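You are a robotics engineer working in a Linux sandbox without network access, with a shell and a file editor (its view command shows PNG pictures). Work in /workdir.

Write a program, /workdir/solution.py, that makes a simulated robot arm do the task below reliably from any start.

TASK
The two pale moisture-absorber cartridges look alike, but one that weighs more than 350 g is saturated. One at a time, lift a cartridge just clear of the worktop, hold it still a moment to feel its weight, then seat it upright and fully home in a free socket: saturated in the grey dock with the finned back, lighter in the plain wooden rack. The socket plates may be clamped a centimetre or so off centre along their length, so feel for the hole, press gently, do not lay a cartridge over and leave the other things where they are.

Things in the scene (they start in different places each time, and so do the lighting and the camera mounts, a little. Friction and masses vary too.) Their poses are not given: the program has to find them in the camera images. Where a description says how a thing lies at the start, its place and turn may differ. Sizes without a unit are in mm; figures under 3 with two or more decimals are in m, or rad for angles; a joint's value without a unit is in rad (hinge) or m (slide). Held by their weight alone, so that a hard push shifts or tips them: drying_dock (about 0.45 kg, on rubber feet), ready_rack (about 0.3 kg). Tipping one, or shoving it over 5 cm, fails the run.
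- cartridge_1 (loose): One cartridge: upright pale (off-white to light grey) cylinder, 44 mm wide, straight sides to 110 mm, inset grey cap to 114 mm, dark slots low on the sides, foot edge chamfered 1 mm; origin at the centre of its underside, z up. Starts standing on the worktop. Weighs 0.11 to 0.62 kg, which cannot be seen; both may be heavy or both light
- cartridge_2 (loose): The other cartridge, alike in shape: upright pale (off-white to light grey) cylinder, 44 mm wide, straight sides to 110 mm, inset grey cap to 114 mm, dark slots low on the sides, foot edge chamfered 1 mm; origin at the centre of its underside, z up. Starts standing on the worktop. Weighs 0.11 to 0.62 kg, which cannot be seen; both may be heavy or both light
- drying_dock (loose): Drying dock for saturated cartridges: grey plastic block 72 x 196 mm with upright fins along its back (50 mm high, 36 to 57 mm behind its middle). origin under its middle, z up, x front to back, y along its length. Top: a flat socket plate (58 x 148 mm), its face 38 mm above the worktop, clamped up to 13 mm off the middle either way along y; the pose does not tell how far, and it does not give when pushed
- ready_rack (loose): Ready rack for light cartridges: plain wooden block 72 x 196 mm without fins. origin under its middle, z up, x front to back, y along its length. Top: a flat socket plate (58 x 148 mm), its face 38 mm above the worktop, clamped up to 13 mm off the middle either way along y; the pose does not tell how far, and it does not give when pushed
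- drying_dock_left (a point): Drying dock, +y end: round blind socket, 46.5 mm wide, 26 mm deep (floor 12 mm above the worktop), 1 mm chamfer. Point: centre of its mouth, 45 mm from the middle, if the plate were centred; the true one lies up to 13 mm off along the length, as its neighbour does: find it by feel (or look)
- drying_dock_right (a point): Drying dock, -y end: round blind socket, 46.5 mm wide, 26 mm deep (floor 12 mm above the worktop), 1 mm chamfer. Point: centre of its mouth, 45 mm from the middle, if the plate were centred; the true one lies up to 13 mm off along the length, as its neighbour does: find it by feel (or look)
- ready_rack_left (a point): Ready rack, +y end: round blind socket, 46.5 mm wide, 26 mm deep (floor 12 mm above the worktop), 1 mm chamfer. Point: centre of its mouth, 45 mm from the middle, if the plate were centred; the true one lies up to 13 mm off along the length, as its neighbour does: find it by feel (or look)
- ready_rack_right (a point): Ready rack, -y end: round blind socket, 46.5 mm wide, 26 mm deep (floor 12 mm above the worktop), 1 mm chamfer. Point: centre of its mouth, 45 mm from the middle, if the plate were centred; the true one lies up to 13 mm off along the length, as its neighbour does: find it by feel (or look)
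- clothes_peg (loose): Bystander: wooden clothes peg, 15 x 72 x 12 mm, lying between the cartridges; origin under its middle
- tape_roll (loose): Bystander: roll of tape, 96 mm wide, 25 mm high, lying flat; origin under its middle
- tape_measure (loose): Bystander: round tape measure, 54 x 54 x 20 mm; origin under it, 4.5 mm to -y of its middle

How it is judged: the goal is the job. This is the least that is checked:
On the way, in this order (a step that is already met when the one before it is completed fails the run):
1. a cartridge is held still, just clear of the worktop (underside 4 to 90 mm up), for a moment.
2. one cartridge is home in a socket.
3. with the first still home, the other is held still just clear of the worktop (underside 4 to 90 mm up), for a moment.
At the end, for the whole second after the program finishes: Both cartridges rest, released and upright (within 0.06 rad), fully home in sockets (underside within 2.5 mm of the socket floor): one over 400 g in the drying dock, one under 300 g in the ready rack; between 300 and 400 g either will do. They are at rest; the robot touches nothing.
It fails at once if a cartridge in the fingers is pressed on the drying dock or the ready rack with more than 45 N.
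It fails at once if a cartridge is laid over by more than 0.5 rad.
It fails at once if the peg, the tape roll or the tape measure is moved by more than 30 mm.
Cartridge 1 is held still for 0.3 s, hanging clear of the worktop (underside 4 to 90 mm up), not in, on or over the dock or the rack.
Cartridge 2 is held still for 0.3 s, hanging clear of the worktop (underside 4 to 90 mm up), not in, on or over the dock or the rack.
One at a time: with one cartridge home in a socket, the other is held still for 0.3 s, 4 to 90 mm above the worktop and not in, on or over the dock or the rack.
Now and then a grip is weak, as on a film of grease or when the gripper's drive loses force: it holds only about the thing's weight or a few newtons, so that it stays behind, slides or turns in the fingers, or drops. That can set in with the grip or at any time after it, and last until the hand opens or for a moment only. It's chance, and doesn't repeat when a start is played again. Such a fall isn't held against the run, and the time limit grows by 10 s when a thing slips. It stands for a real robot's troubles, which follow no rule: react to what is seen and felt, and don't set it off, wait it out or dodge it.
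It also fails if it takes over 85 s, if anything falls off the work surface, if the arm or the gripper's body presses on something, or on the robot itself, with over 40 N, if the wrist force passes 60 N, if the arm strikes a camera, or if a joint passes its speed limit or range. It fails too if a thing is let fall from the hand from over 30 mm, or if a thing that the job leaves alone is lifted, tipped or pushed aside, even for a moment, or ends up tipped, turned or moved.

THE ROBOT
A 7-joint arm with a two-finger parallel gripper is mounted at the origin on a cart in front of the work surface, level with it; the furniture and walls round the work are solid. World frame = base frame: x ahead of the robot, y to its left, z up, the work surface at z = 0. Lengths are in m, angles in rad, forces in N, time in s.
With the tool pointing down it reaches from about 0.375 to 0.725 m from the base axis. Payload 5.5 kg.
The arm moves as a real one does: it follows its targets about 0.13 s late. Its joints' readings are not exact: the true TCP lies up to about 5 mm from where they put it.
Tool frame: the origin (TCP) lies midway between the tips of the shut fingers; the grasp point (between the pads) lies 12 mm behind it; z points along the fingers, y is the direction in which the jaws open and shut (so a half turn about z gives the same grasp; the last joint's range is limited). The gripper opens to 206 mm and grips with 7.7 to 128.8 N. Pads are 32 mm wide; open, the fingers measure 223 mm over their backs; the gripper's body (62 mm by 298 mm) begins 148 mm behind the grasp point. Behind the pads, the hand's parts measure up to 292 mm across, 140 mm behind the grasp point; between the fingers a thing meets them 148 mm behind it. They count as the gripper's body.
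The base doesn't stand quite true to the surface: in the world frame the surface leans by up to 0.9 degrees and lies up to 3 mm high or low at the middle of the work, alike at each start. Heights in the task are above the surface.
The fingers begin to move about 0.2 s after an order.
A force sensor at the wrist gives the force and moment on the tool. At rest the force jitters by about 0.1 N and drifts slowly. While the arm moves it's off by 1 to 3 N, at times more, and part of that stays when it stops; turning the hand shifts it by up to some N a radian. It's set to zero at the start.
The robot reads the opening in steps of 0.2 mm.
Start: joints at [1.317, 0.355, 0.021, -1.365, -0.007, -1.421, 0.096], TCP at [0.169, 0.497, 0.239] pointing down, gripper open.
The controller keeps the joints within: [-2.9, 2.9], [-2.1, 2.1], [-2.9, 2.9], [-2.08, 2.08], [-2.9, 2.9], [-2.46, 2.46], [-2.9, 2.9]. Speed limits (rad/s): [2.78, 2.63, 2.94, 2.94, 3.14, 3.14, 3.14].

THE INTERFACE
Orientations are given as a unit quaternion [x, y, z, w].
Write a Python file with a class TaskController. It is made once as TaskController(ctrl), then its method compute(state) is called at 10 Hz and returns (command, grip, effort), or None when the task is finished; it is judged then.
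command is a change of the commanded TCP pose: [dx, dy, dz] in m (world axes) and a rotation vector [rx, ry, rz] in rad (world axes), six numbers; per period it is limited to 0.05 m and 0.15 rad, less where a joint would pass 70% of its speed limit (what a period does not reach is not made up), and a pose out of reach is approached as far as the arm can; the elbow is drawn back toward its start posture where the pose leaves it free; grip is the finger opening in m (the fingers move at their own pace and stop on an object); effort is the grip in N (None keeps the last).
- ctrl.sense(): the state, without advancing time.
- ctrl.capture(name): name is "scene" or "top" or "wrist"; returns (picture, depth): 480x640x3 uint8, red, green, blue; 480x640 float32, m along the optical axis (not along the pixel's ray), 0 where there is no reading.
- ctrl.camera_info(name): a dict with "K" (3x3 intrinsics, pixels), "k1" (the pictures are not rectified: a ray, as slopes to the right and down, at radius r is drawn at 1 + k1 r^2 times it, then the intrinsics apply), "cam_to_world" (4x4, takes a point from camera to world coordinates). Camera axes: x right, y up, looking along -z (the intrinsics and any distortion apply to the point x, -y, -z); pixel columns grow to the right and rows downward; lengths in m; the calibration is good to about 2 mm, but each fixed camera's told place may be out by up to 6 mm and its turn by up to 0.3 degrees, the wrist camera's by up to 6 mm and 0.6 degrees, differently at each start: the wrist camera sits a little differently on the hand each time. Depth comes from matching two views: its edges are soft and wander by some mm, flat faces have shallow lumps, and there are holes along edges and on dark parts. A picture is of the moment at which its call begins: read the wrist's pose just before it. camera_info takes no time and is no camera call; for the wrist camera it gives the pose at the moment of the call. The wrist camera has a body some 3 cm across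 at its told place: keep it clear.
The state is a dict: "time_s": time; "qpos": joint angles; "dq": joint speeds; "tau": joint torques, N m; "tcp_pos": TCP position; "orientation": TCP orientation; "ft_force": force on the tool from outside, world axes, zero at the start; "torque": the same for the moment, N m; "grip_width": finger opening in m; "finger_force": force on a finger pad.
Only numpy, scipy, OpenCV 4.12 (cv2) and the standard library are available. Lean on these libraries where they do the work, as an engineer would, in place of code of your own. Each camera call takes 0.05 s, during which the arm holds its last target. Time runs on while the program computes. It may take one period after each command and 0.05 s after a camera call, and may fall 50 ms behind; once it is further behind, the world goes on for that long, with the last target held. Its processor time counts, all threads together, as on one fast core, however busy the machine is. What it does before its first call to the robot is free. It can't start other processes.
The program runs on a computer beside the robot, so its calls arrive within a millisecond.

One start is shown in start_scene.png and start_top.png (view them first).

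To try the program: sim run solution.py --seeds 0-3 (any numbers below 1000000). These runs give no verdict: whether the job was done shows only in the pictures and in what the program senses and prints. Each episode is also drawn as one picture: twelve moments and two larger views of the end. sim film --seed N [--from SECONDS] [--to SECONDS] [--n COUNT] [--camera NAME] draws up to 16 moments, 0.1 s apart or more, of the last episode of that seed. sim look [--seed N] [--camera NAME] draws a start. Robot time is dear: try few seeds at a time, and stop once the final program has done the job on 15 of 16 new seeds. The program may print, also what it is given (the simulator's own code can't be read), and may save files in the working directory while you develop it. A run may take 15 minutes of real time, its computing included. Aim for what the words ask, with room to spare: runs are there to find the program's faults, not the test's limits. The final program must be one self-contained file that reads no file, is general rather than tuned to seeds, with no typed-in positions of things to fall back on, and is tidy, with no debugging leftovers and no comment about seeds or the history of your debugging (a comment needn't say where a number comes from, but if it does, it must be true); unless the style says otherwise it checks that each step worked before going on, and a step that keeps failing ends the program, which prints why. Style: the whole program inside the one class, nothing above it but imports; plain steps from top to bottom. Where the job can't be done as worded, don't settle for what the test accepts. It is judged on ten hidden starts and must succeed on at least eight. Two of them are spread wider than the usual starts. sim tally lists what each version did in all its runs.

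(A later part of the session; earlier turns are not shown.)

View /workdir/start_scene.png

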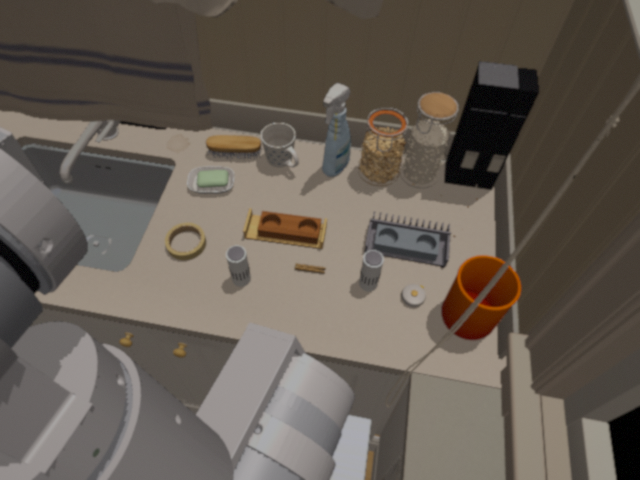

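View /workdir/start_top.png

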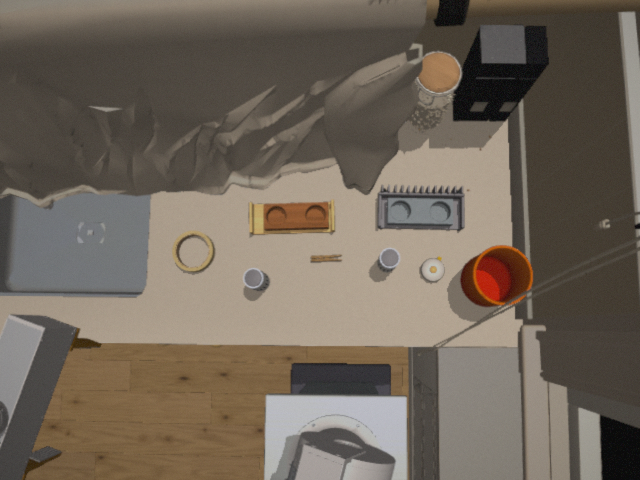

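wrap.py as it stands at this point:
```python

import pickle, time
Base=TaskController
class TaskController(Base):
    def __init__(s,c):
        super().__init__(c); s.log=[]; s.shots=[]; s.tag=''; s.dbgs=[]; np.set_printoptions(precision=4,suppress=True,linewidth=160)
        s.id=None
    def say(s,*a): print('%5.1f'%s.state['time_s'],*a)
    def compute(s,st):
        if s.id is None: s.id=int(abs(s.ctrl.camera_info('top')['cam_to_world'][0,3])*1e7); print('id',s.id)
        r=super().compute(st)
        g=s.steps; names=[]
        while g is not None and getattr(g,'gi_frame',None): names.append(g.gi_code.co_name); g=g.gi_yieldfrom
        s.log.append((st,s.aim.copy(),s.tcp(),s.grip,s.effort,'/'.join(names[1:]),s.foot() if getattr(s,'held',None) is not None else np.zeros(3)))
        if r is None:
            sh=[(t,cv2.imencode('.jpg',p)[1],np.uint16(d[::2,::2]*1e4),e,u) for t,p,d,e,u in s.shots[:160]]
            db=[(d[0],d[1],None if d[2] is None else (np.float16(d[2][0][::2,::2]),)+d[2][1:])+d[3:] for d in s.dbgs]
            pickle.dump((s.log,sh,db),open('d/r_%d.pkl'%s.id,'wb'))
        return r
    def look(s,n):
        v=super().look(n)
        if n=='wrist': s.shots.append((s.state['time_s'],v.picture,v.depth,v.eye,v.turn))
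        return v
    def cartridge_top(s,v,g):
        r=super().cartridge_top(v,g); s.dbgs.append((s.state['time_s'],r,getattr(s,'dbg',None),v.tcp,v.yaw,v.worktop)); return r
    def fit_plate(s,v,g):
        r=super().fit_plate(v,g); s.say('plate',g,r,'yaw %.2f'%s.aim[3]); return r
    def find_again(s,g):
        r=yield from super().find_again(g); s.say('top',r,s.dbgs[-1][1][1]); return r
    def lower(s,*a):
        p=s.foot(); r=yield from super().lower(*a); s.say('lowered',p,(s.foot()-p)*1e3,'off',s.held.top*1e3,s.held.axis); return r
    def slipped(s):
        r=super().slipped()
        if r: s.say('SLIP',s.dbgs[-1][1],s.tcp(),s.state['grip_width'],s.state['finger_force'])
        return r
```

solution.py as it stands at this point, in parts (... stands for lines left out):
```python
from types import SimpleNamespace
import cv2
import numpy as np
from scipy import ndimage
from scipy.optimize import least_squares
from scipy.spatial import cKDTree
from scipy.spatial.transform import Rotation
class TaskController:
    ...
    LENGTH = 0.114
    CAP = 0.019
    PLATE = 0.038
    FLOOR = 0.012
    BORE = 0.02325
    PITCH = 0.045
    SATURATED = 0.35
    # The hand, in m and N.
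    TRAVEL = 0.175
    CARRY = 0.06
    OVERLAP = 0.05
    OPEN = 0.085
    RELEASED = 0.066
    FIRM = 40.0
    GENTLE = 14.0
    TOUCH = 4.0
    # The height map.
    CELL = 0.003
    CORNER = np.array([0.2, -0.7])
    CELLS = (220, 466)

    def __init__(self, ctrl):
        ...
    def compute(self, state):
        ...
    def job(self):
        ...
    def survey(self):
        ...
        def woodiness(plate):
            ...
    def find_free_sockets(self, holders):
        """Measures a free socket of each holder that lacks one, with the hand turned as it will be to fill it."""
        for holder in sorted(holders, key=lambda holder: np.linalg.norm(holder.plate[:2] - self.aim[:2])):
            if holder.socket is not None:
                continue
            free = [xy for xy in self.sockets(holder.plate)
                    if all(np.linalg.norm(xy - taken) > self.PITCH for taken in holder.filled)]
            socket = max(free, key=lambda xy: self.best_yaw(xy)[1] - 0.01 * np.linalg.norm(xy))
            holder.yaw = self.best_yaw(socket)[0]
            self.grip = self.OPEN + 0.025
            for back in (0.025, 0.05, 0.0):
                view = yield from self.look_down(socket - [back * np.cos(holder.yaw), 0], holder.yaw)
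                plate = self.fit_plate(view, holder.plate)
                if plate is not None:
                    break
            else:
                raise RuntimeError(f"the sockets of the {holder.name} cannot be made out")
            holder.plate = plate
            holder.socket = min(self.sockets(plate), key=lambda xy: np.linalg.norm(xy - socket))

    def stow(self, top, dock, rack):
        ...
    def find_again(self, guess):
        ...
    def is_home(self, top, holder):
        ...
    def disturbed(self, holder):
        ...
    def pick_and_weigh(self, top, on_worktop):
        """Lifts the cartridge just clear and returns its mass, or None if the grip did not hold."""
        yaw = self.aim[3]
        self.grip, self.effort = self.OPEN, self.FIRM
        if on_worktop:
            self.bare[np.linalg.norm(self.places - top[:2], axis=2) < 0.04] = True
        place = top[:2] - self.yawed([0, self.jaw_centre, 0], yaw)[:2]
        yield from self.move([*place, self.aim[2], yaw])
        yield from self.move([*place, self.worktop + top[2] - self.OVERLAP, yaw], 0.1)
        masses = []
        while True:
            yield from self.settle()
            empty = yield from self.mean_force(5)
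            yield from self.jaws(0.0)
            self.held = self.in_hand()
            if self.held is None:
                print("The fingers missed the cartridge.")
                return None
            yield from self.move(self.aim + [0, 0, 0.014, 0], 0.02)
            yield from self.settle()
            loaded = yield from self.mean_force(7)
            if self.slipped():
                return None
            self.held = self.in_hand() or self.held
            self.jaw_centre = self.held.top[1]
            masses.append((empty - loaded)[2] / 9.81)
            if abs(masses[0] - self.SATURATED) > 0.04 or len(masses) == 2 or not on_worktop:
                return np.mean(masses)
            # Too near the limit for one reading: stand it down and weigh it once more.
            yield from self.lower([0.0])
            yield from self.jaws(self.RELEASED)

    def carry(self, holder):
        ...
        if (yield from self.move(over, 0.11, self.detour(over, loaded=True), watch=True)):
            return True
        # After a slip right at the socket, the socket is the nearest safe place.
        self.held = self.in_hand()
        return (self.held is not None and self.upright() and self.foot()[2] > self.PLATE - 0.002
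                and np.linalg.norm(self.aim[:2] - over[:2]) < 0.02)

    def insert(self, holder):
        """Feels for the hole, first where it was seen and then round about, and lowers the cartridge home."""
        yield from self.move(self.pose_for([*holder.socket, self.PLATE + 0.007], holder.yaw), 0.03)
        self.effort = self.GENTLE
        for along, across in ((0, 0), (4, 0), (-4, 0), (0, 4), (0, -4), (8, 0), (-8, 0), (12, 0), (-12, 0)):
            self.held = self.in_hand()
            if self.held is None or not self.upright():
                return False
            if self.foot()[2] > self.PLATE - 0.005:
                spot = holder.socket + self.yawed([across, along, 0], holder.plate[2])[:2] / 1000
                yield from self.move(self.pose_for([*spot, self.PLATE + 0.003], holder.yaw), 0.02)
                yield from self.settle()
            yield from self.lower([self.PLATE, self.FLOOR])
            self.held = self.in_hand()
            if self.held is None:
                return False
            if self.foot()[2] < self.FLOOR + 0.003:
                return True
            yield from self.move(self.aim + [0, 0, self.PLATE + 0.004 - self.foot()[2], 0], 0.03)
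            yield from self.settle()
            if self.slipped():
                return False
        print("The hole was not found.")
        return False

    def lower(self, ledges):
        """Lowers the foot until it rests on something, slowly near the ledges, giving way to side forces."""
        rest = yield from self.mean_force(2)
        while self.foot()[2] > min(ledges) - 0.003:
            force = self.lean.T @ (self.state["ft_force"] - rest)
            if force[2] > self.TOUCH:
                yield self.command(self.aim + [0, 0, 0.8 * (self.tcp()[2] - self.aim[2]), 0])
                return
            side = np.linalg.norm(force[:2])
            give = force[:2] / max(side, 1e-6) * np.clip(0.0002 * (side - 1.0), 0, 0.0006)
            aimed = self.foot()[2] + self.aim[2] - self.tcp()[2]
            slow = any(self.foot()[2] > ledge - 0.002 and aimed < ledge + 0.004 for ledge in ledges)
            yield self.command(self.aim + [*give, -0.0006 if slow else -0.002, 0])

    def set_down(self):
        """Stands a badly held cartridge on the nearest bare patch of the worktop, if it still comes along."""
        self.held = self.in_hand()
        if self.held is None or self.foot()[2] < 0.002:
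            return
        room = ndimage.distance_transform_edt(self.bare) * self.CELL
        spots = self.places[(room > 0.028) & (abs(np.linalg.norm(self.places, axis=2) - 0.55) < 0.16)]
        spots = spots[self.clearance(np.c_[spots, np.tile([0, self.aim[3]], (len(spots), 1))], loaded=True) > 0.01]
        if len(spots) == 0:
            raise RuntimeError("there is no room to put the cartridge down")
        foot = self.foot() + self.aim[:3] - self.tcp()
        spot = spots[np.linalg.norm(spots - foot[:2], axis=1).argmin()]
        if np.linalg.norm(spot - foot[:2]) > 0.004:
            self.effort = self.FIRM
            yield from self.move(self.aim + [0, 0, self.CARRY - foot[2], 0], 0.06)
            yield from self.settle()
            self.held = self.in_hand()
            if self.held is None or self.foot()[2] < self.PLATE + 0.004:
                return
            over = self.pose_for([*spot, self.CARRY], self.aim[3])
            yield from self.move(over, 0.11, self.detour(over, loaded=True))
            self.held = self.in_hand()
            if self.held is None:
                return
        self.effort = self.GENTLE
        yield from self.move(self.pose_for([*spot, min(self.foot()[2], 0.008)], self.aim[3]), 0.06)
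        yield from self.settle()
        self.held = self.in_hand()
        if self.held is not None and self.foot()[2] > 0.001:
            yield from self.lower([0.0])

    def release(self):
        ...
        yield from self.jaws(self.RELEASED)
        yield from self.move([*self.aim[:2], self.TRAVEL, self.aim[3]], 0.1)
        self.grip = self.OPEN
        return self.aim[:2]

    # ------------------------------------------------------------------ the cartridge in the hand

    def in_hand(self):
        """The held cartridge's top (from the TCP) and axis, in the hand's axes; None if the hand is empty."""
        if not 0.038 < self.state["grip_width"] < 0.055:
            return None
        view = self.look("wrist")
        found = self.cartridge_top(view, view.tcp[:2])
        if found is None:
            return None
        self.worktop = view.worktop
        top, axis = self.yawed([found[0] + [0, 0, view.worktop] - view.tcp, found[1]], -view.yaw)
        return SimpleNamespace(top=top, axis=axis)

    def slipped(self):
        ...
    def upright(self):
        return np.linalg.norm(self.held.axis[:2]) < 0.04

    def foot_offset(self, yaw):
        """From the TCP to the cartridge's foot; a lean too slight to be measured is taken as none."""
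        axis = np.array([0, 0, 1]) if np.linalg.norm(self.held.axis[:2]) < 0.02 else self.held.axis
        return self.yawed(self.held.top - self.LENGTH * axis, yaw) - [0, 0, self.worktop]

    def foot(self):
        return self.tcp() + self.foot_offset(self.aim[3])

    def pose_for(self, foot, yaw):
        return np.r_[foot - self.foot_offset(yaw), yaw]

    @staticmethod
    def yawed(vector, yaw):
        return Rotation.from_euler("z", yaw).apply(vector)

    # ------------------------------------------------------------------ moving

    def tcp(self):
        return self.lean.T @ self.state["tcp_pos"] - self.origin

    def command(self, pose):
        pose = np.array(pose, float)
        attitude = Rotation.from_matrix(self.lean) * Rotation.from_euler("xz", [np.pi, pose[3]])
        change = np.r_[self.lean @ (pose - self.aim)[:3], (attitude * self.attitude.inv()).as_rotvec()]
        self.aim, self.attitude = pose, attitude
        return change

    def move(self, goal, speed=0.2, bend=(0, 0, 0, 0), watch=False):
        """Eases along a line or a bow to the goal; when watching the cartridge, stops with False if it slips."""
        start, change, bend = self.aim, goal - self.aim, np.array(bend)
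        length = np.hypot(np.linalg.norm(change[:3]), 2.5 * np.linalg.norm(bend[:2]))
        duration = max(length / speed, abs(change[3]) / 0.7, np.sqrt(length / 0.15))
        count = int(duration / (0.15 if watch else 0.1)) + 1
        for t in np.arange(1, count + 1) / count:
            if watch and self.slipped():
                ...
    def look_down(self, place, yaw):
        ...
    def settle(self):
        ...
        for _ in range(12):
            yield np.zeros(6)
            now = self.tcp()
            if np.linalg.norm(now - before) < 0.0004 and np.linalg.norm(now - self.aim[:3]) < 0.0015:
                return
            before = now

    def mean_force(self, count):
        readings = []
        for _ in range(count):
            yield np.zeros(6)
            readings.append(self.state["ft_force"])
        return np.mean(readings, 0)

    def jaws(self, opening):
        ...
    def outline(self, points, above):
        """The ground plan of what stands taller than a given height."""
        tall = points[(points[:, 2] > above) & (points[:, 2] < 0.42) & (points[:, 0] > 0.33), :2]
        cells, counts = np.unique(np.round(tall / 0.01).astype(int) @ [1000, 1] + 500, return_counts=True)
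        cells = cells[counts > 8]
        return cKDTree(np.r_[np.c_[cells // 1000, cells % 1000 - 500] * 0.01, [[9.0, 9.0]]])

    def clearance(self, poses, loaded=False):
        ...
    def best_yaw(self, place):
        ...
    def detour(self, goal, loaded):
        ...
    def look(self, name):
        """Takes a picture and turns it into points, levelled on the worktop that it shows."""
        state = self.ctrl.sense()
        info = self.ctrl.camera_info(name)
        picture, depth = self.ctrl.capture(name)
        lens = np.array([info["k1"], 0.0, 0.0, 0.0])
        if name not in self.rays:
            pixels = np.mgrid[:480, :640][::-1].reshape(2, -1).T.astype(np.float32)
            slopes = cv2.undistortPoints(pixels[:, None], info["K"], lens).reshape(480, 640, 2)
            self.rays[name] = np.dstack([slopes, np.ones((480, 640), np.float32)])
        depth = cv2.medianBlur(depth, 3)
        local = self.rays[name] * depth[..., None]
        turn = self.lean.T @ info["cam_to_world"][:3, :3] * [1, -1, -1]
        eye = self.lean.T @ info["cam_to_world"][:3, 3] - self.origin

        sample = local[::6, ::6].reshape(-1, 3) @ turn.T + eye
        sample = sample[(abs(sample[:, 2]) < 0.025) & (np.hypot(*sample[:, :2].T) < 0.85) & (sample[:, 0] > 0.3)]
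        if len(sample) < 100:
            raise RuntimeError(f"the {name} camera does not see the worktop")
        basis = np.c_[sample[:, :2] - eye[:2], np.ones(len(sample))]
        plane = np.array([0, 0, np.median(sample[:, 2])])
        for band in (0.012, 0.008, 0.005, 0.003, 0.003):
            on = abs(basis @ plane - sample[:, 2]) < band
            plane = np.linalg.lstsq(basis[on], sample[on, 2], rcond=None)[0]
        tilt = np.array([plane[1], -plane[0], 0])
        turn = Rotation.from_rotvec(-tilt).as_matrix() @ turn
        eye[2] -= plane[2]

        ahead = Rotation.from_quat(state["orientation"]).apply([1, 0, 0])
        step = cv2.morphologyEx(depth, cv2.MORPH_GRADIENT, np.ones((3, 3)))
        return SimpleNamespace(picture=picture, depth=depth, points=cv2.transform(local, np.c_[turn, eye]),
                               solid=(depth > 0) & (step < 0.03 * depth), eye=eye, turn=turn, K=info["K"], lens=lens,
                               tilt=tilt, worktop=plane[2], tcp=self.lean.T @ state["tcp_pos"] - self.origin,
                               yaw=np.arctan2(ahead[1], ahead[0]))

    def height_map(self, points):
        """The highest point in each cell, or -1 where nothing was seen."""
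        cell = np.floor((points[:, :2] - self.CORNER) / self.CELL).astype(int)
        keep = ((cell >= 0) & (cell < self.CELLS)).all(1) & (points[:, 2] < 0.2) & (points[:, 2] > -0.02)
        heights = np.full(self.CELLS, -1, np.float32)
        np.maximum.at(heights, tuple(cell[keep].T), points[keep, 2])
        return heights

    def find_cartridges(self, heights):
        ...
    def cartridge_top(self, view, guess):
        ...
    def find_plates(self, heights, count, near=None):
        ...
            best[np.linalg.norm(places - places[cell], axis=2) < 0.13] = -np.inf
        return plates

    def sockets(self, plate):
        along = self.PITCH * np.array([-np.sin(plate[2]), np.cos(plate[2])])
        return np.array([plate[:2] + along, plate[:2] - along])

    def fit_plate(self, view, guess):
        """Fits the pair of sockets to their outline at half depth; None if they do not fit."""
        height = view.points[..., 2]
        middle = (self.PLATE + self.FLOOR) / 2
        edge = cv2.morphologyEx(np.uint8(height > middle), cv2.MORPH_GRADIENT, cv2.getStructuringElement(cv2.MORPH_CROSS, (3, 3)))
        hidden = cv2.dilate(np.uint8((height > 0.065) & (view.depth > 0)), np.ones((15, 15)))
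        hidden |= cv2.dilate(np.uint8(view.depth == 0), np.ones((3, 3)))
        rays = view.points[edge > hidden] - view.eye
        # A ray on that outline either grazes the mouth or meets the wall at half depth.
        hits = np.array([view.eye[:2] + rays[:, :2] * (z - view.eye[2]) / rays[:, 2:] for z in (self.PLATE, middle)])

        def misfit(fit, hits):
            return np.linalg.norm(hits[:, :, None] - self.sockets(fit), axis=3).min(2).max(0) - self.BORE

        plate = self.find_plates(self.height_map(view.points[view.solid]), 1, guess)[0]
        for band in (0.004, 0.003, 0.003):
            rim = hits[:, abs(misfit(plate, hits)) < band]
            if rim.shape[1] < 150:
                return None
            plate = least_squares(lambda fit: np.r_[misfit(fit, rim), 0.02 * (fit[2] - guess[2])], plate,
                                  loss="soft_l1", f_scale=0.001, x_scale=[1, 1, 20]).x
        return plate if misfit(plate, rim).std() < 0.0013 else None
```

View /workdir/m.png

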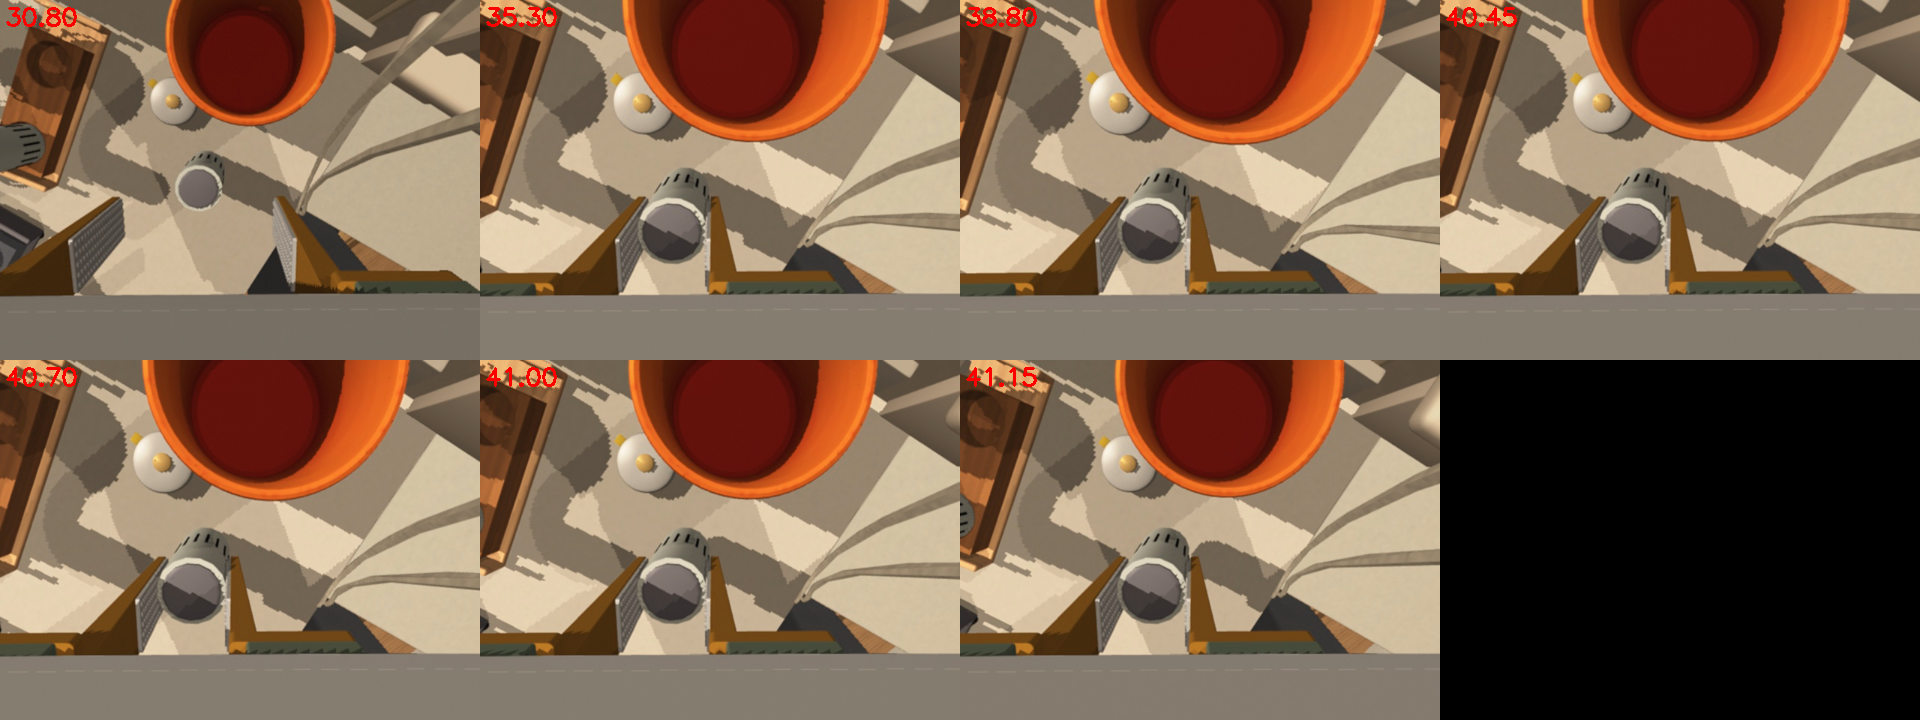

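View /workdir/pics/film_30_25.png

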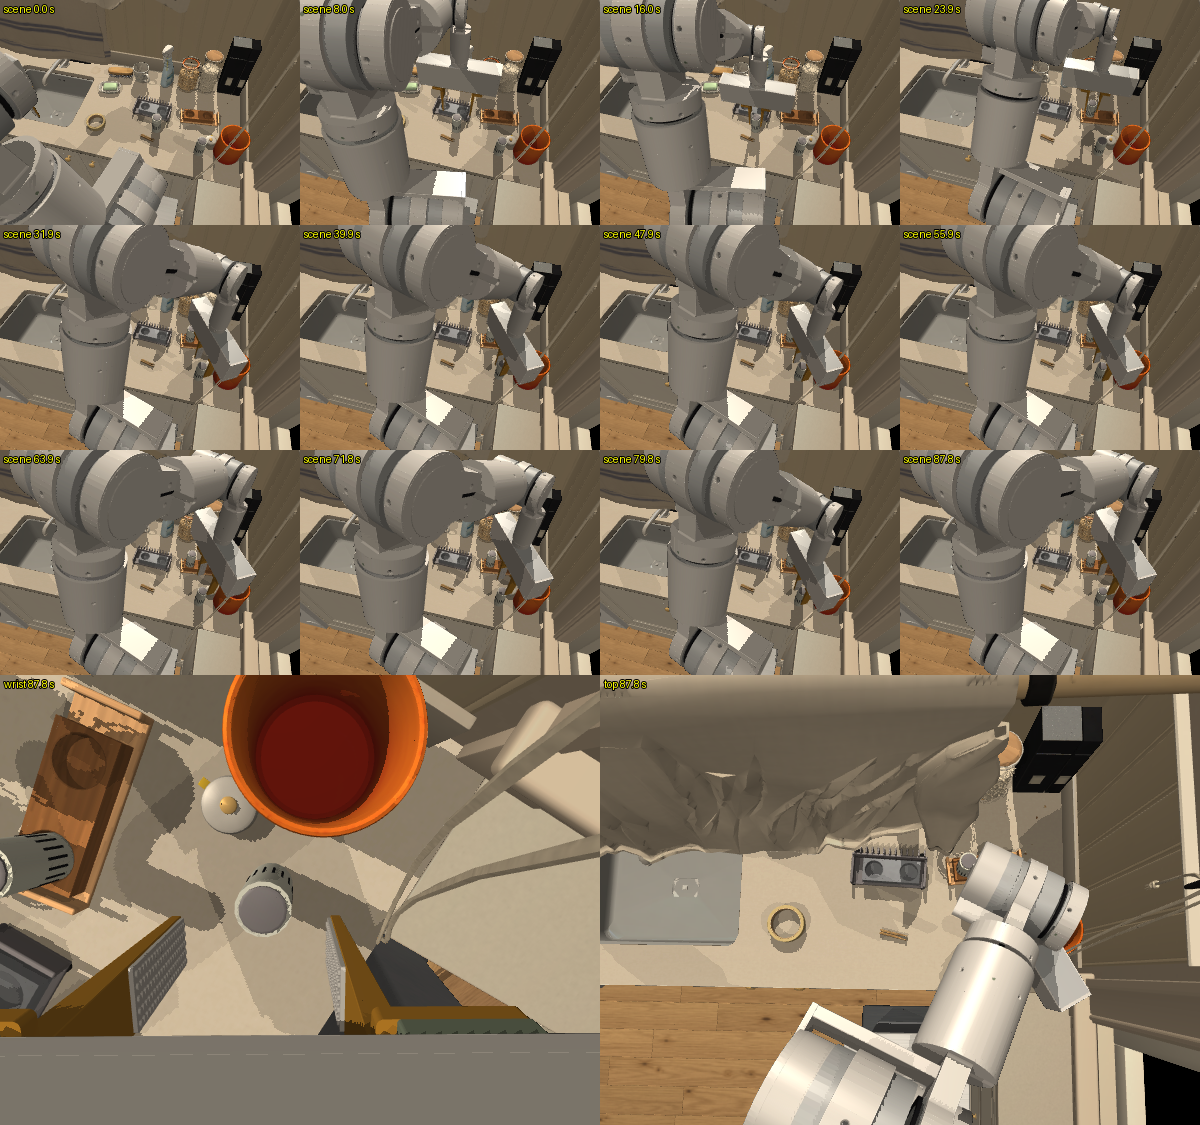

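```bash
cd /workdir; python3 - <<'E'
s=open('solution.py').read()
a=s.index("        sample = local[::6");b=s.index("        tilt = np.array([plane[1]")
s=s[:a]+'''        plane = self.fit_worktop(local[::8, ::8].reshape(-1, 3) @ turn.T + eye, eye)
'''+s[b:]
s=s.replace('''    def height_map(self''','''    @staticmethod
    def fit_worktop(points, eye):
        """The nearly level plane that most of the low points lie on: its two slopes and its height under the eye."""
        points = points[(abs(points[:, 2]) < 0.025) & (np.hypot(*points[:, :2].T) < 0.85) & (points[:, 0] > 0.3)]
        if len(points) < 60:
            raise RuntimeError("the worktop is not in sight")
        basis, heights = np.c_[points[:, :2] - eye[:2], np.ones(len(points))], points[:, 2]
        triples = np.random.default_rng(0).integers(len(points), size=(200, 3))
        planes = (np.linalg.pinv(basis[triples]) @ heights[triples, None])[..., 0]
        band = 0.003 * eye[2]
        support = (abs(planes @ basis.T - heights) < band).sum(1) * (np.hypot(*planes[:, :2].T) < 0.025)
        plane = planes[support.argmax()]
        for _ in range(4):
            on = abs(basis @ plane - heights) < 1.5 * band
            plane = np.linalg.lstsq(basis[on], heights[on], rcond=None)[0]
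        return plane

    def height_map(self''')
s=s.replace("(points[:, 2] < 0.42) & (points[:, 0] > 0.33), :2]","(points[:, 2] < 0.42) & beyond_arm, :2]").replace('''given height."""
''','''given height, the robot itself left out."""
        beyond_arm = (points[:, 0] > 0.33) | (points[:, 1] < -0.2)
''')
a=s.index("    def in_hand(self");b=s.index("    def foot(self")
s=s[:a]+'''    def in_hand(self, looks=1):
        """The held cartridge's top (from the TCP) and axis in the hand's axes, and its top as the camera has it.

        None if the hand is empty.
        """
        readings = []
        for _ in range(looks):
            view = self.look("wrist")
            found = self.cartridge_top(view, view.tcp[:2])
            if found is None or not 0.038 < self.state["grip_width"] < 0.055:
                return None
            self.worktop = view.worktop
            top, axis = self.yawed([found[0] + [0, 0, view.worktop] - view.tcp, found[1]], -view.yaw)
            readings.append([top, axis, (found[0] - view.eye) @ view.turn])
        top, axis, seen = np.mean(readings, 0)
        return SimpleNamespace(top=top, axis=axis, seen=seen)

    def slipped(self):
        now = self.in_hand()
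        if now is not None and np.linalg.norm(now.seen - self.held.seen) < 0.0025:
            return False
        print("The cartridge slipped.")
        return True

    def upright(self):
        return np.linalg.norm(self.held.axis[:2]) < 0.05

    def foot_offset(self, yaw):
        return self.yawed(self.held.top - self.LENGTH * self.held.axis, yaw) - [0, 0, self.worktop]

'''+s[b:]
s=s.replace("self.held = self.in_hand() or self.held","self.held = self.in_hand(2) or self.held")
s=s.replace('''(12, 0), (-12, 0)):
            self.held = self.in_hand()''','''(12, 0), (-12, 0)):
            self.held = self.in_hand(4)''')
s=s.replace('''            yield from self.lower([self.PLATE, self.FLOOR])
            self.held = self.in_hand()
            if self.held is None:
                return False
''','''            if not (yield from self.lower([self.PLATE, self.FLOOR])):
                return False
''')
a=s.index("    def lower(self");b=s.index("    def set_down")
s=s[:a]+'''    def lower(self, ledges):
        """Lowers the cartridge until it rests on something, slowly near the ledges, giving way to side forces.

        False if it leaves the hand meanwhile.
        """
        rest = yield from self.mean_force(2)
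        start = self.held.top[2]
        while self.aim[2] > self.worktop + min(ledges) + 0.04:
            force = self.lean.T @ (self.state["ft_force"] - rest)
            if force[2] > self.TOUCH:
                yield self.command(self.aim + [0, 0, 0.8 * (self.tcp()[2] - self.aim[2]), 0])
                break
            self.held = self.in_hand()
            if self.held is None:
                return False
            start = min(start, self.held.top[2])
            if self.held.top[2] > start + 0.002:  # It rests, and a weak grip slides down it.
                break
            side = np.linalg.norm(force[:2])
            give = force[:2] / max(side, 1e-6) * np.clip(0.0002 * (side - 1.0), 0, 0.0006)
            aimed = self.foot()[2] + self.aim[2] - self.tcp()[2]
            slow = any(self.foot()[2] > ledge - 0.002 and aimed < ledge + 0.004 for ledge in ledges)
            yield self.command(self.aim + [*give, -0.0008 if slow else -0.0025, 0])
        self.held = self.in_hand()
        return self.held is not None

'''+s[b:]
s=s.replace("start = self.held.top[2]","lowest = self.held.top[2]").replace("start = min(start, self.held.top[2])","lowest = min(lowest, self.held.top[2])").replace("> start + 0.002","> lowest + 0.002")
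s=s.replace("TOUCH = 4.0","TOUCH = 3.0")
open('solution.py','w').write(s)
w=open('wrap.py').read()
w=w.replace("p=s.foot(); r=yield from super().lower(*a); s.say('lowered',p,(s.foot()-p)*1e3,'off',s.held.top*1e3,s.held.axis); return r",
"p=s.foot(); h=s.held; r=yield from super().lower(*a)\n        if r: s.say('lowered',p,(s.foot()-p)*1e3,'off',h.top*1e3,h.axis[:2],'slid %.1f'%((s.held.top-h.top)[2]*1e3))\n        return r")
open('wrap.py','w').write(w)
E
python3 t1x.py 2>/dev/null; cat solution.py wrap.py > dev.py; sim run dev.py --seeds 25-26
```

```text
seed 25: ran (52.48 s, 0.42 s of it while the program computed)
  peaks (forces smoothed over 0.04 s; joint_speed as a share of its limit): {'wrist_N': 23.09, 'joint_speed': 0.34}
  printed:
    id 2954989
      4.1 plate [0.5615 0.0425 0.    ] [ 0.5635  0.0455 -0.0635] yaw 0.00
      6.2 plate [ 0.5765 -0.1885  0.1047] [ 0.5765 -0.1902  0.1102] yaw 0.00
      7.7 top [0.4611 0.0068 0.1142] [-0.0046  0.0083  1.    ]
     14.0 lowered [0.4613 0.0084 0.0148] [  0.9523   0.1319 -14.495 ] off [ 0.0244  2.5619 50.136 ] [-0.0008  0.0128] slid 0.1
    The cartridge weighs 327 g: it goes to the ready rack.
     25.2 lowered [ 0.5715 -0.1452  0.041 ] [  0.5834   0.365  -28.7963] off [ 0.6076  2.8139 50.2183] [0.0016 0.0036] slid 0.0
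     27.1 top [ 0.5726 -0.1449  0.1263] [-0.0128 -0.0044  0.9999]
    The cartridge is home in the ready rack.
     29.2 plate [ 0.5765 -0.1902  0.1102] [ 0.5817 -0.1889  0.0346] yaw -0.52
     31.2 top [ 0.3884 -0.2143  0.1141] [0.0114 0.01   0.9999]
     37.7 lowered [ 0.3889 -0.2155  0.0155] [ -0.7233   0.7168 -15.3908] off [ 0.8634  2.2117 50.6338] [-0.0025  0.0044] slid 0.1
    The cartridge weighs 332 g: it goes to the ready rack.
     48.9 lowered [ 0.5825 -0.2331  0.0409] [  1.4453  -0.4998 -28.7312] off [ 1.8708  2.7671 51.2612] [0.0001 0.0064] slid 0.1
     51.0 top [ 0.5839 -0.2333  0.1263] [-0.0013  0.0131  0.9999]
    The cartridge is home in the ready rack.
    Both cartridges are home.
seed 26: stopped at 85.00 s: out of time (85.0 s, 0.24 s of it while the program computed)
  peaks (forces smoothed over 0.04 s; joint_speed as a share of its limit): {'wrist_N': 21.23, 'joint_speed': 0.24}
  printed:
    id 2926015
      3.7 plate [0.5015 0.0245 0.1047] [0.4981 0.0185 0.0672] yaw 0.00
      6.0 plate [ 0.6425 -0.1375 -0.2094] [ 0.6411 -0.1471 -0.1495] yaw 0.00
      8.0 top [ 0.4585 -0.1294  0.1137] [-0.0141  0.0132  0.9998]
    The cartridge weighs 603 g: it goes to the drying dock.
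     18.1 lowered [0.4946 0.0636 0.041 ] [ 1.6705  0.9364 -4.1302] off [ 0.0944  0.7283 49.6189] [0.0022 0.018 ] slid -0.1
     20.9 lowered [0.4945 0.0676 0.0424] [ 0.2453  0.2108 -4.6467] off [-0.069   0.5285 49.5611] [0.0007 0.0113] slid 0.0
     24.0 lowered [0.4957 0.06   0.0422] [-0.3528 -0.6838 -4.9013] off [-0.0253  0.5318 49.5554] [-0.0012  0.0122] slid 0.0
     27.2 lowered [0.4996 0.0638 0.0418] [-0.4168 -0.6574 -4.1376] off [-0.0304  0.603  49.5461] [0.0051 0.0115] slid 0.1
     30.4 lowered [0.491  0.0629 0.0417] [-0.0533  0.7582 -4.0971] off [-0.0544  0.6279 49.5433] [-0.0002  0.012 ] slid 0.0
     33.6 lowered [0.4947 0.072  0.0416] [-0.0806 -0.287  -3.8357] off [-0.0923  0.4582 49.5824] [0.0022 0.0134] slid 0.0
     37.4 lowered [0.4951 0.0554 0.0416] [ 0.976  0.047 -4.112] off [-0.1071  0.5467 49.5475] [-0.0004  0.0114] slid 0.1
     41.0 lowered [0.4946 0.0759 0.0419] [-0.0815  0.0349 -4.1187] off [-0.1251  0.5154 49.5548] [0.0001 0.0107] slid 0.0
     44.8 lowered [0.4958 0.0517 0.0418] [-0.0645  0.8378 -4.1563] off [-0.086   0.5819 49.5536] [0.0009 0.0151] slid 0.1
    The hole was not found.
     50.9 lowered [0.433  0.0519 0.0085] [ 0.2207  0.0787 -8.8289] off [-0.2712  0.5916 49.5538] [0.0014 0.0118] slid 0.1
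     53.2 top [0.4337 0.0533 0.1137] [ 0.0083 -0.0034  1.    ]
     54.1 plate [0.4981 0.0185 0.0672] [0.4981 0.0183 0.0646] yaw 0.00
     54.9 top [0.4337 0.0534 0.1137] [ 0.0015 -0.0053  1.    ]
    The cartridge weighs 582 g: it goes to the drying dock.
     66.0 lowered [0.495  0.0635 0.0411] [ -0.3543   0.0268 -29.1183] off [ 0.6851  0.571  49.545 ] [0.0015 0.0076] slid 0.1
     67.9 top [0.4957 0.0644 0.1261] [0.0055 0.008  1.    ]
    The cartridge is home in the drying dock.
     69.1 plate [0.4981 0.0183 0.0646] [0.4995 0.0179 0.0646] yaw 0.00
     70.8 top [0.5367 0.1971 0.1139] [0.0027 0.002  1.    ]
    The cartridge weighs 260 g: it goes to the ready rack.
     84.6 lowered [ 0.6478 -0.1022  0.041 ] [  0.7636  -0.4866 -29.2756] off [ 0.4841  0.9246 49.8635] [0.0067 0.0054] slid 0.1
seed 25 drawn, picture: /workdir/pics/film_32_25.png
seed 26 drawn, picture: /workdir/pics/film_32_26.png
2 run
```

```bash
cd /workdir; python3 - <<'E'
s=open('solution.py').read()
s=s.replace("return self.yawed(self.held.top - self.LENGTH * self.held.axis, yaw) - [0, 0, self.worktop]","return self.yawed(self.held.top, yaw) - [0, 0, self.LENGTH + self.worktop]")
open('solution.py','w').write(s)
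w=open('wrap.py').read()
w=w.replace("if r is None:\n","if r is None or (st['time_s']>84 and not s.tag):\n            s.tag='x'\n")
open('wrap.py','w').write(w)
E
cat solution.py wrap.py > e2.py; cat >> e2.py <<'E'
B2=TaskController
class TaskController(B2):
    def insert(s,h):
        yield from s.move(s.pose_for([*h.socket,s.PLATE+.007],h.yaw),.03)
        s.effort=s.GENTLE
        for d in ((2.5,0),(-2.5,0),(0,2.5),(0,-2.5),(5,0),(-5,0),(0,5),(0,-5),(0,10),(3,3),(-3,-3),(0,-12)):
            s.held=s.in_hand()
            yield from s.move(s.pose_for([*(h.socket+np.array(d)/1e3),s.PLATE+.003],h.yaw),.02); yield from s.settle()
            F0=s.state['ft_force'];T0=s.state['torque']
            yield from s.lower([s.PLATE,s.PLATE-.012])
            for _ in range(2):
                print('   ',d,((s.foot()-[*h.socket,0])*1e3).round(1),(s.state['ft_force']-F0).round(2),(s.state['torque']-T0).round(3))
                yield np.zeros(6)
            yield from s.move(s.aim+[0,0,s.PLATE+.004-s.foot()[2],0],.03); yield from s.settle()
        yield from s.move(s.pose_for([*(h.socket),s.PLATE+.003],h.yaw),.02); yield from s.settle()
        yield from s.move(s.aim-[0,0,.008,0],.008); yield from s.settle()
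        F0=s.state['ft_force'];T0=s.state['torque']
        for k in range(10):
            yield s.command(s.aim+[0,.0004,0,0]); print((s.foot()*1e3).round(1),(s.state['ft_force']-F0).round(2),(s.state['torque']-T0).round(3))
        raise RuntimeError('end')
E
sim run e2.py --seeds 26 | grep -v lowered
```

```text
seed 26: ran (70.24 s, 0.54 s of it while the program computed)
  peaks (forces smoothed over 0.04 s; joint_speed as a share of its limit): {'wrist_N': 31.07, 'joint_speed': 0.24}
  printed:
    id 2926015
      3.9 plate [0.5015 0.0245 0.1047] [0.4981 0.0183 0.0697] yaw 0.00
      6.2 plate [ 0.6425 -0.1375 -0.2094] [ 0.641  -0.147  -0.1429] yaw 0.00
      8.3 top [ 0.4586 -0.1294  0.1138] [-0.0097  0.0097  0.9999]
    The cartridge weighs 610 g: it goes to the drying dock.
        (2.5, 0) [ 2.6 -0.3 12. ] [-5.6   1.42 32.24] [0.609 1.479 0.041]
        (2.5, 0) [ 2.5 -0.3 12. ] [-5.09  1.24 29.53] [0.579 1.359 0.049]
        (-2.5, 0) [-1.5  0.3 37.5] [ 0.78 -0.28  7.91] [ 0.007 -0.188 -0.01 ]
        (-2.5, 0) [-1.5  0.4 37.5] [ 0.94 -1.41  8.51] [-0.442 -0.249  0.016]
        (0, 2.5) [ 0.4  3.  37.5] [-0.8  -0.37 11.33] [-0.007  0.313 -0.009]
        (0, 2.5) [ 0.4  3.  37.5] [-1.01 -0.42 11.43] [0.001 0.339 0.009]
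        (0, -2.5) [ 0.4 -1.2 11.8] [-5.32  2.41 31.71] [0.748 1.412 0.002]
        (0, -2.5) [ 0.4 -1.2 11.7] [-5.12  2.12 31.03] [0.632 1.347 0.001]
        (5, 0) [ 5.3  0.4 37.6] [-3.22  2.07 15.05] [0.835 0.856 0.05 ]
        (5, 0) [ 5.3  0.4 37.6] [-3.14  1.99 15.05] [0.827 0.883 0.059]
        (-5, 0) [-3.7  0.3 37.6] [ 1.42  0.47 12.88] [ 0.132 -0.413 -0.027]
        (-5, 0) [-3.7  0.3 37.6] [ 1.52  0.66 12.83] [ 0.157 -0.4   -0.02 ]
        (0, 5) [ 0.6  5.5 37.6] [-1.76 -2.4  14.82] [-0.684  0.419  0.019]
        (0, 5) [ 0.6  5.5 37.6] [-1.5  -2.43 14.84] [-0.673  0.395  0.014]
        (0, -5) [ 0.7 -4.3 37.4] [-2.21  3.39 26.66] [ 0.982  0.639 -0.015]
        (0, -5) [ 0.7 -4.3 37.4] [-2.27  3.48 26.58] [ 1.     0.634 -0.004]
        (0, 10) [ 1.4 11.1 37.7] [ 0.61 -1.81 12.31] [-0.513 -0.197 -0.003]
        (0, 10) [ 1.4 11.1 37.7] [ 0.79 -1.95 12.27] [-0.518 -0.184  0.007]
        (3, 3) [ 3.3  3.  37.6] [-2.24 -2.16 14.36] [-0.466  0.648  0.01 ]
        (3, 3) [ 3.3  3.  37.6] [-2.23 -2.16 14.32] [-0.454  0.663  0.01 ]
        (-3, -3) [-1.  -0.7 11.7] [-2.74  3.68 33.39] [1.206 0.847 0.017]
        (-3, -3) [-1.  -0.7 11.7] [-2.48  2.78 32.88] [0.948 0.731 0.004]
        (0, -12) [  1.4 -11.4  37.9] [ 0.72  0.71 15.8 ] [ 0.042 -0.152  0.007]
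        (0, -12) [  1.4 -11.4  37.9] [ 0.85  0.53 15.75] [ 0.053 -0.136 -0.007]
    [496.   63.8  35.6] [ 0.15 -1.24 -0.15] [-0.415 -0.047 -0.003]
    [495.9  64.   35.6] [ 0.5  -2.96 -1.53] [-1.078 -0.18  -0.045]
    [495.9  64.2  35.6] [ 1.24 -3.74 -3.27] [-1.345 -0.367 -0.004]
    [495.9  64.3  35.6] [ 1.54 -4.86 -2.63] [-1.73  -0.386 -0.037]
    [495.8  64.5  35.4] [ 0.87 -5.85  0.2 ] [-2.029 -0.262 -0.009]
    [495.8  64.7  35.4] [ 1.27 -6.31  0.33] [-2.127 -0.301  0.002]
    [495.7  64.8  35.4] [ 1.38 -6.45 -0.87] [-2.137 -0.376  0.007]
    [495.7  65.1  35.4] [ 1.48 -8.16 -0.46] [-2.752 -0.445  0.017]
    [495.7  65.2  35.4] [ 1.51 -9.01  0.3 ] [-3.037 -0.426 -0.01 ]
    [495.7  65.4  35.3] [  1.61 -10.04   0.53] [-3.372 -0.455 -0.005]
    Stopped: end
seed 26 drawn, picture: /workdir/pics/film_33_26.png
1 run
```

```bash
cd /workdir; python3 - <<'E'
s=open('solution.py').read()
a=s.index("    def insert(self");b=s.index("    def set_down")
s=s[:a]+'''    def insert(self, holder):
        """Lowers the cartridge where the hole was seen and, if the rim is felt, edges away from it until home."""
        spot = holder.socket
        yield from self.move(self.pose_for([*spot, self.PLATE + 0.005], holder.yaw), 0.03)
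        self.effort = self.GENTLE
        for attempt in range(8):
            self.held = self.in_hand(3)
            if self.held is None or not self.upright():
                return False
            if self.foot()[2] > self.PLATE - 0.003:
                yield from self.move(self.pose_for([*spot, self.PLATE + 0.003], holder.yaw), 0.02)
            yield from self.settle()
            rest = yield from self.mean_wrench(2)
            if not (yield from self.lower([self.PLATE, self.FLOOR], rest)):
                return False
            if self.foot()[2] < self.FLOOR + 0.003:
                return True
            print("The cartridge met the rim.")
            rim = self.side_touched((yield from self.mean_wrench(2)) - rest)
            spot = spot - rim * (0.002 if attempt < 2 else 0.003)
            yield from self.move(self.aim + [0, 0, self.PLATE + 0.003 - self.foot()[2], 0], 0.02)
            yield from self.settle()
            if self.slipped():
                return False
        print("The hole was not found.")
        return False

    def side_touched(self, wrench):
        """The direction from the cartridge's axis to where its foot is pressed, from the wrist's force and moment."""
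        arm = [0, 0, self.foot()[2] + self.worktop - self.tcp()[2] - self.SENSOR]
        moment = wrench[3:] - np.cross(arm, wrench[:3])
        side = np.array([-moment[1], moment[0]])
        return side / max(np.linalg.norm(side), 1e-6)

    def lower(self, ledges, rest):
        """Lowers the cartridge until it rests on something, slowly near the ledges, giving way to side forces.

        False if it leaves the hand meanwhile.
        """
        lowest = self.held.top[2]
        while self.aim[2] > self.worktop + min(ledges) + self.LENGTH - self.OVERLAP - 0.02:
            force = (self.wrench() - rest)[:3]
            if force[2] > self.TOUCH:
                break
            self.held = self.in_hand()
            if self.held is None:
                return False
            lowest = min(lowest, self.held.top[2])
            if self.held.top[2] > lowest + 0.002:  # It rests, and a weak grip is sliding down it.
                break
            side = np.linalg.norm(force[:2])
            give = force[:2] / max(side, 1e-6) * np.clip(0.0002 * (side - 1.0), 0, 0.0006)
            aimed = self.foot()[2] + self.aim[2] - self.tcp()[2]
            slow = any(self.foot()[2] > ledge - 0.002 and aimed < ledge + 0.004 for ledge in ledges)
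            yield self.command(self.aim + [*give, -0.0007 if slow else -0.0025, 0])
        yield self.command(self.aim + [0, 0, 0.8 * (self.tcp()[2] - self.aim[2]), 0])
        self.held = self.in_hand()
        return self.held is not None

'''+s[b:]
s=s.replace("yield from self.lower([0.0])\n            yield from self.jaws","yield from self.lower([0.0], loaded)\n            yield from self.jaws")
s=s.replace("yield from self.lower([0.0])","yield from self.lower([0.0], self.wrench())")
a=s.index("    def mean_force");b=s.index("    def jaws")
s=s[:a]+'''    def wrench(self):
        return np.r_[self.lean.T @ self.state["ft_force"], self.lean.T @ self.state["torque"]]

    def mean_wrench(self, count):
        readings = []
        for _ in range(count):
            yield np.zeros(6)
            readings.append(self.wrench())
        return np.mean(readings, 0)

'''+s[b:]
s=s.replace("mean_force","mean_wrench").replace("GENTLE = 14.0","GENTLE = 12.0")
s=s.replace("    FIRM = 40.0","    SENSOR = 0.272\n    FIRM = 40.0")
s=s.replace("        return self.yawed(self.held.top, yaw) - [0, 0, self.LENGTH + self.worktop]",'''        """From the TCP to the cartridge's foot. A slight lean is within the depth's noise and is taken as none."""
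        axis = np.array([0, 0, 1]) if self.upright() else self.held.axis
        return self.yawed(self.held.top - self.LENGTH * axis, yaw) - [0, 0, self.worktop]''')
s=s.replace("def fit_plate(self, view, guess):","def fit_plate(self, view, guess, filled):").replace("self.fit_plate(view, holder.plate)","self.fit_plate(view, holder.plate, holder.filled)")
s=s.replace('''for z in (self.PLATE, middle)])
''','''for z in (self.PLATE, middle)])
        for taken in filled:
            hits = hits[:, np.linalg.norm(hits[0] - taken, axis=1) > self.PITCH]
''')
open('solution.py','w').write(s)
w=open('wrap.py').read()
w=w.replace("def fit_plate(s,v,g):","def fit_plate(s,v,g,f):").replace("fit_plate(v,g)","fit_plate(v,g,f)")
w=w.replace("    def slipped(s):","""    def in_hand(s,n=1):
        r=super().in_hand(n); s.last=r; return r
    def slipped(s):""").replace("        if r: s.say('SLIP'","        if not r: s.dev=np.maximum(getattr(s,'dev',0),abs(s.last.seen-s.held.seen))\n        if r: s.say('SLIP'")
w=w.replace("            s.tag='x'\n","            s.tag='x'; print('dev',getattr(s,'dev',0)*1e3)\n")
open('wrap.py','w').write(w)
E
cat solution.py wrap.py > dev.py; cat dev.py > e3.py; cat >> e3.py <<'E'
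B2=TaskController
class TaskController(B2):
    offs=[(0.001,.008),(-.004,-.003)]
    def insert(s,h):
        if s.offs: h.socket=h.socket+s.offs.pop(0)
        return (yield from super().insert(h))
E
sim run e3.py --seeds 26-27
```

```text
seed 26: ran (69.11 s, 0.56 s of it while the program computed)
  peaks (forces smoothed over 0.04 s; joint_speed as a share of its limit): {'wrist_N': 14.68, 'joint_speed': 0.24}
  printed:
    id 2926015
      3.7 plate [0.5015 0.0245 0.1047] [0.4979 0.0182 0.066 ] yaw 0.00
      6.1 plate [ 0.6425 -0.1375 -0.2094] [ 0.6411 -0.1469 -0.147 ] yaw 0.00
      8.2 top [ 0.4586 -0.1292  0.1137] [-0.0116  0.0104  0.9999]
    The cartridge weighs 627 g: it goes to the drying dock.
     18.0 lowered [0.4956 0.0713 0.0412] [ 0.9012 -0.225  -3.4405] off [-0.021   0.6937 49.6422] [0.0035 0.0199] slid -0.5
    The cartridge met the rim.
    The cartridge slipped.
     19.1 SLIP (array([0.4964, 0.071 , 0.1519]), array([0.003 , 0.0032, 1.    ])) [0.496  0.0708 0.1145] 0.042952000000000004 12.00019508600235
     24.3 lowered [0.4292 0.0698 0.0085] [ 0.8479  0.0925 -8.865 ] off [ 0.4805  0.3016 41.9327] [-0.0071  0.0022] slid 0.1
     26.5 top [0.4305 0.0709 0.1138] [-0.0044 -0.0068  1.    ]
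     27.3 plate [0.4979 0.0182 0.066 ] [0.4982 0.0182 0.0698] yaw 0.00
     28.6 top [0.4303 0.0708 0.1138] [ 0.0012 -0.0015  1.    ]
    The cartridge weighs 597 g: it goes to the drying dock.
     37.2 lowered [0.4911 0.0606 0.0412] [ 0.6012  0.204  -3.4227] off [ 0.7772  0.5122 49.4821] [0.004  0.0064] slid 0.0
    The cartridge met the rim.
     40.4 lowered [0.4918 0.0613 0.0416] [ 1.4333  1.4872 -4.312 ] off [ 0.7331  0.3377 49.4134] [-0.0009  0.0034] slid 0.0
    The cartridge met the rim.
     47.0 lowered [0.4933 0.063  0.0414] [  0.4858  -0.4788 -29.4602] off [ 0.7903  0.3477 49.4885] [0.0026 0.005 ] slid 0.0
     49.0 top [0.4938 0.0629 0.1261] [-0.0052 -0.0045  1.    ]
    The cartridge is home in the drying dock.
     50.2 plate [0.4982 0.0182 0.0698] [0.4992 0.0177 0.0698] yaw 0.00
     51.9 top [0.5366 0.1971 0.1138] [-0.0069  0.0071  1.    ]
    The cartridge weighs 252 g: it goes to the ready rack.
     65.6 lowered [ 0.6478 -0.102   0.0411] [  0.1726  -0.6928 -29.3849] off [ 0.4844  0.9863 49.8435] [0.0035 0.0028] slid 0.1
     67.6 top [ 0.6481 -0.1025  0.1259] [ 0.0021 -0.0017  1.    ]
    The cartridge is home in the ready rack.
    Both cartridges are home.
    dev [0.2415 0.5118 0.1567]
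seed 27: ran (83.83 s, 0.48 s of it while the program computed)
  peaks (forces smoothed over 0.04 s; joint_speed as a share of its limit): {'wrist_N': 23.92, 'joint_speed': 0.25}
  printed:
    id 3019913
      3.6 plate [ 0.5405  0.1715 -0.1047] [ 0.5387  0.1613 -0.1332] yaw 0.00
      6.0 plate [ 0.6635 -0.0145 -0.1047] [ 0.6621 -0.0278 -0.0818] yaw 0.00
      7.6 top [ 0.4719 -0.1495  0.1135] [0.0036 0.0113 0.9999]
    The cartridge weighs 502 g: it goes to the drying dock.
     17.8 lowered [ 0.6597 -0.063   0.0412] [ 0.4991 -1.5028 -3.4788] off [-0.6266 -3.4412 49.987 ] [-0.0029 -0.0044] slid 0.1
    The cartridge met the rim.
     22.3 lowered [ 0.6603 -0.0657  0.0375] [-0.2696 -0.6446  0.0066] off [-0.4065 -3.6053 50.1345] [-0.0046 -0.0157] slid 0.4
    The cartridge met the rim.
     26.0 lowered [ 0.6599 -0.0674  0.0376] [-0.4642 -0.0544 -0.2492] off [-0.7719 -3.958  50.4505] [-0.0055 -0.0226] slid -0.0
    The cartridge met the rim.
     30.7 lowered [ 0.6589 -0.0708  0.0414] [ 0.6541  0.3103 -4.052 ] off [-0.9938 -4.0212 50.9473] [-0.0136 -0.0213] slid 0.1
    The cartridge met the rim.
     36.4 lowered [ 0.6585 -0.0736  0.0415] [  0.7789   0.1318 -29.4105] off [-1.0546 -3.8753 50.9131] [-0.0138 -0.0147] slid 0.1
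     38.4 top [ 0.6599 -0.0726  0.126 ] [-0.0021  0.0009  1.    ]
    The cartridge is home in the drying dock.
     39.6 plate [ 0.6621 -0.0278 -0.0818] [ 0.662  -0.0275 -0.0818] yaw 0.09
     41.1 top [0.4243 0.1087 0.1135] [-0.0051 -0.0018  1.    ]
     47.4 lowered [0.424  0.1087 0.0143] [ -0.1361  -0.1227 -14.8602] off [-0.9028 -3.9981 49.2025] [-0.0094 -0.0041] slid 0.0
    The cartridge weighs 335 g: it goes to the ready rack.
     55.6 lowered [0.5291 0.1141 0.0413] [ 0.3057 -0.1508 -4.1474] off [-0.8378 -3.882  49.0369] [-0.0021 -0.0013] slid 0.0
    The cartridge met the rim.
     59.9 lowered [0.5304 0.1154 0.0413] [ 1.2905  0.1656 -4.4969] off [-0.7123 -3.9628 49.0589] [0.0018 0.0005] slid 0.1
    The cartridge met the rim.
     63.5 lowered [0.5325 0.117  0.0418] [-0.8302 -0.4545 -4.6932] off [-1.0253 -3.9803 49.0104] [-0.0037 -0.0028] slid 0.0
    The cartridge met the rim.
     67.1 lowered [0.5289 0.1183 0.0416] [ 0.7638 -0.8462 -4.8765] off [-0.9948 -4.153  48.9837] [-0.0045 -0.0039] slid 0.1
    The cartridge met the rim.
     70.4 lowered [0.5262 0.1193 0.0418] [ 0.8008 -0.6632 -4.6488] off [-1.0222 -3.9596 49.0012] [-0.0059 -0.0037] slid 0.0
    The cartridge met the rim.
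     74.1 lowered [0.5248 0.1158 0.0417] [ 0.8771  0.0824 -4.5199] off [-1.0666 -4.0983 49.0308] [-0.005   0.0005] slid 0.0
    The cartridge met the rim.
     80.3 lowered [0.528  0.1149 0.0418] [ -0.3221  -0.1868 -30.2926] off [-0.9163 -4.0508 48.9998] [-0.0071  0.0001] slid 0.1
     82.3 top [0.5281 0.1152 0.1256] [-0.0094 -0.      1.    ]
    The cartridge is home in the ready rack.
    Both cartridges are home.
    dev [0.2739 0.7155 0.4452]
seed 26 drawn, picture: /workdir/pics/film_35_26.png
seed 27 drawn, picture: /workdir/pics/film_35_27.png
2 run
```

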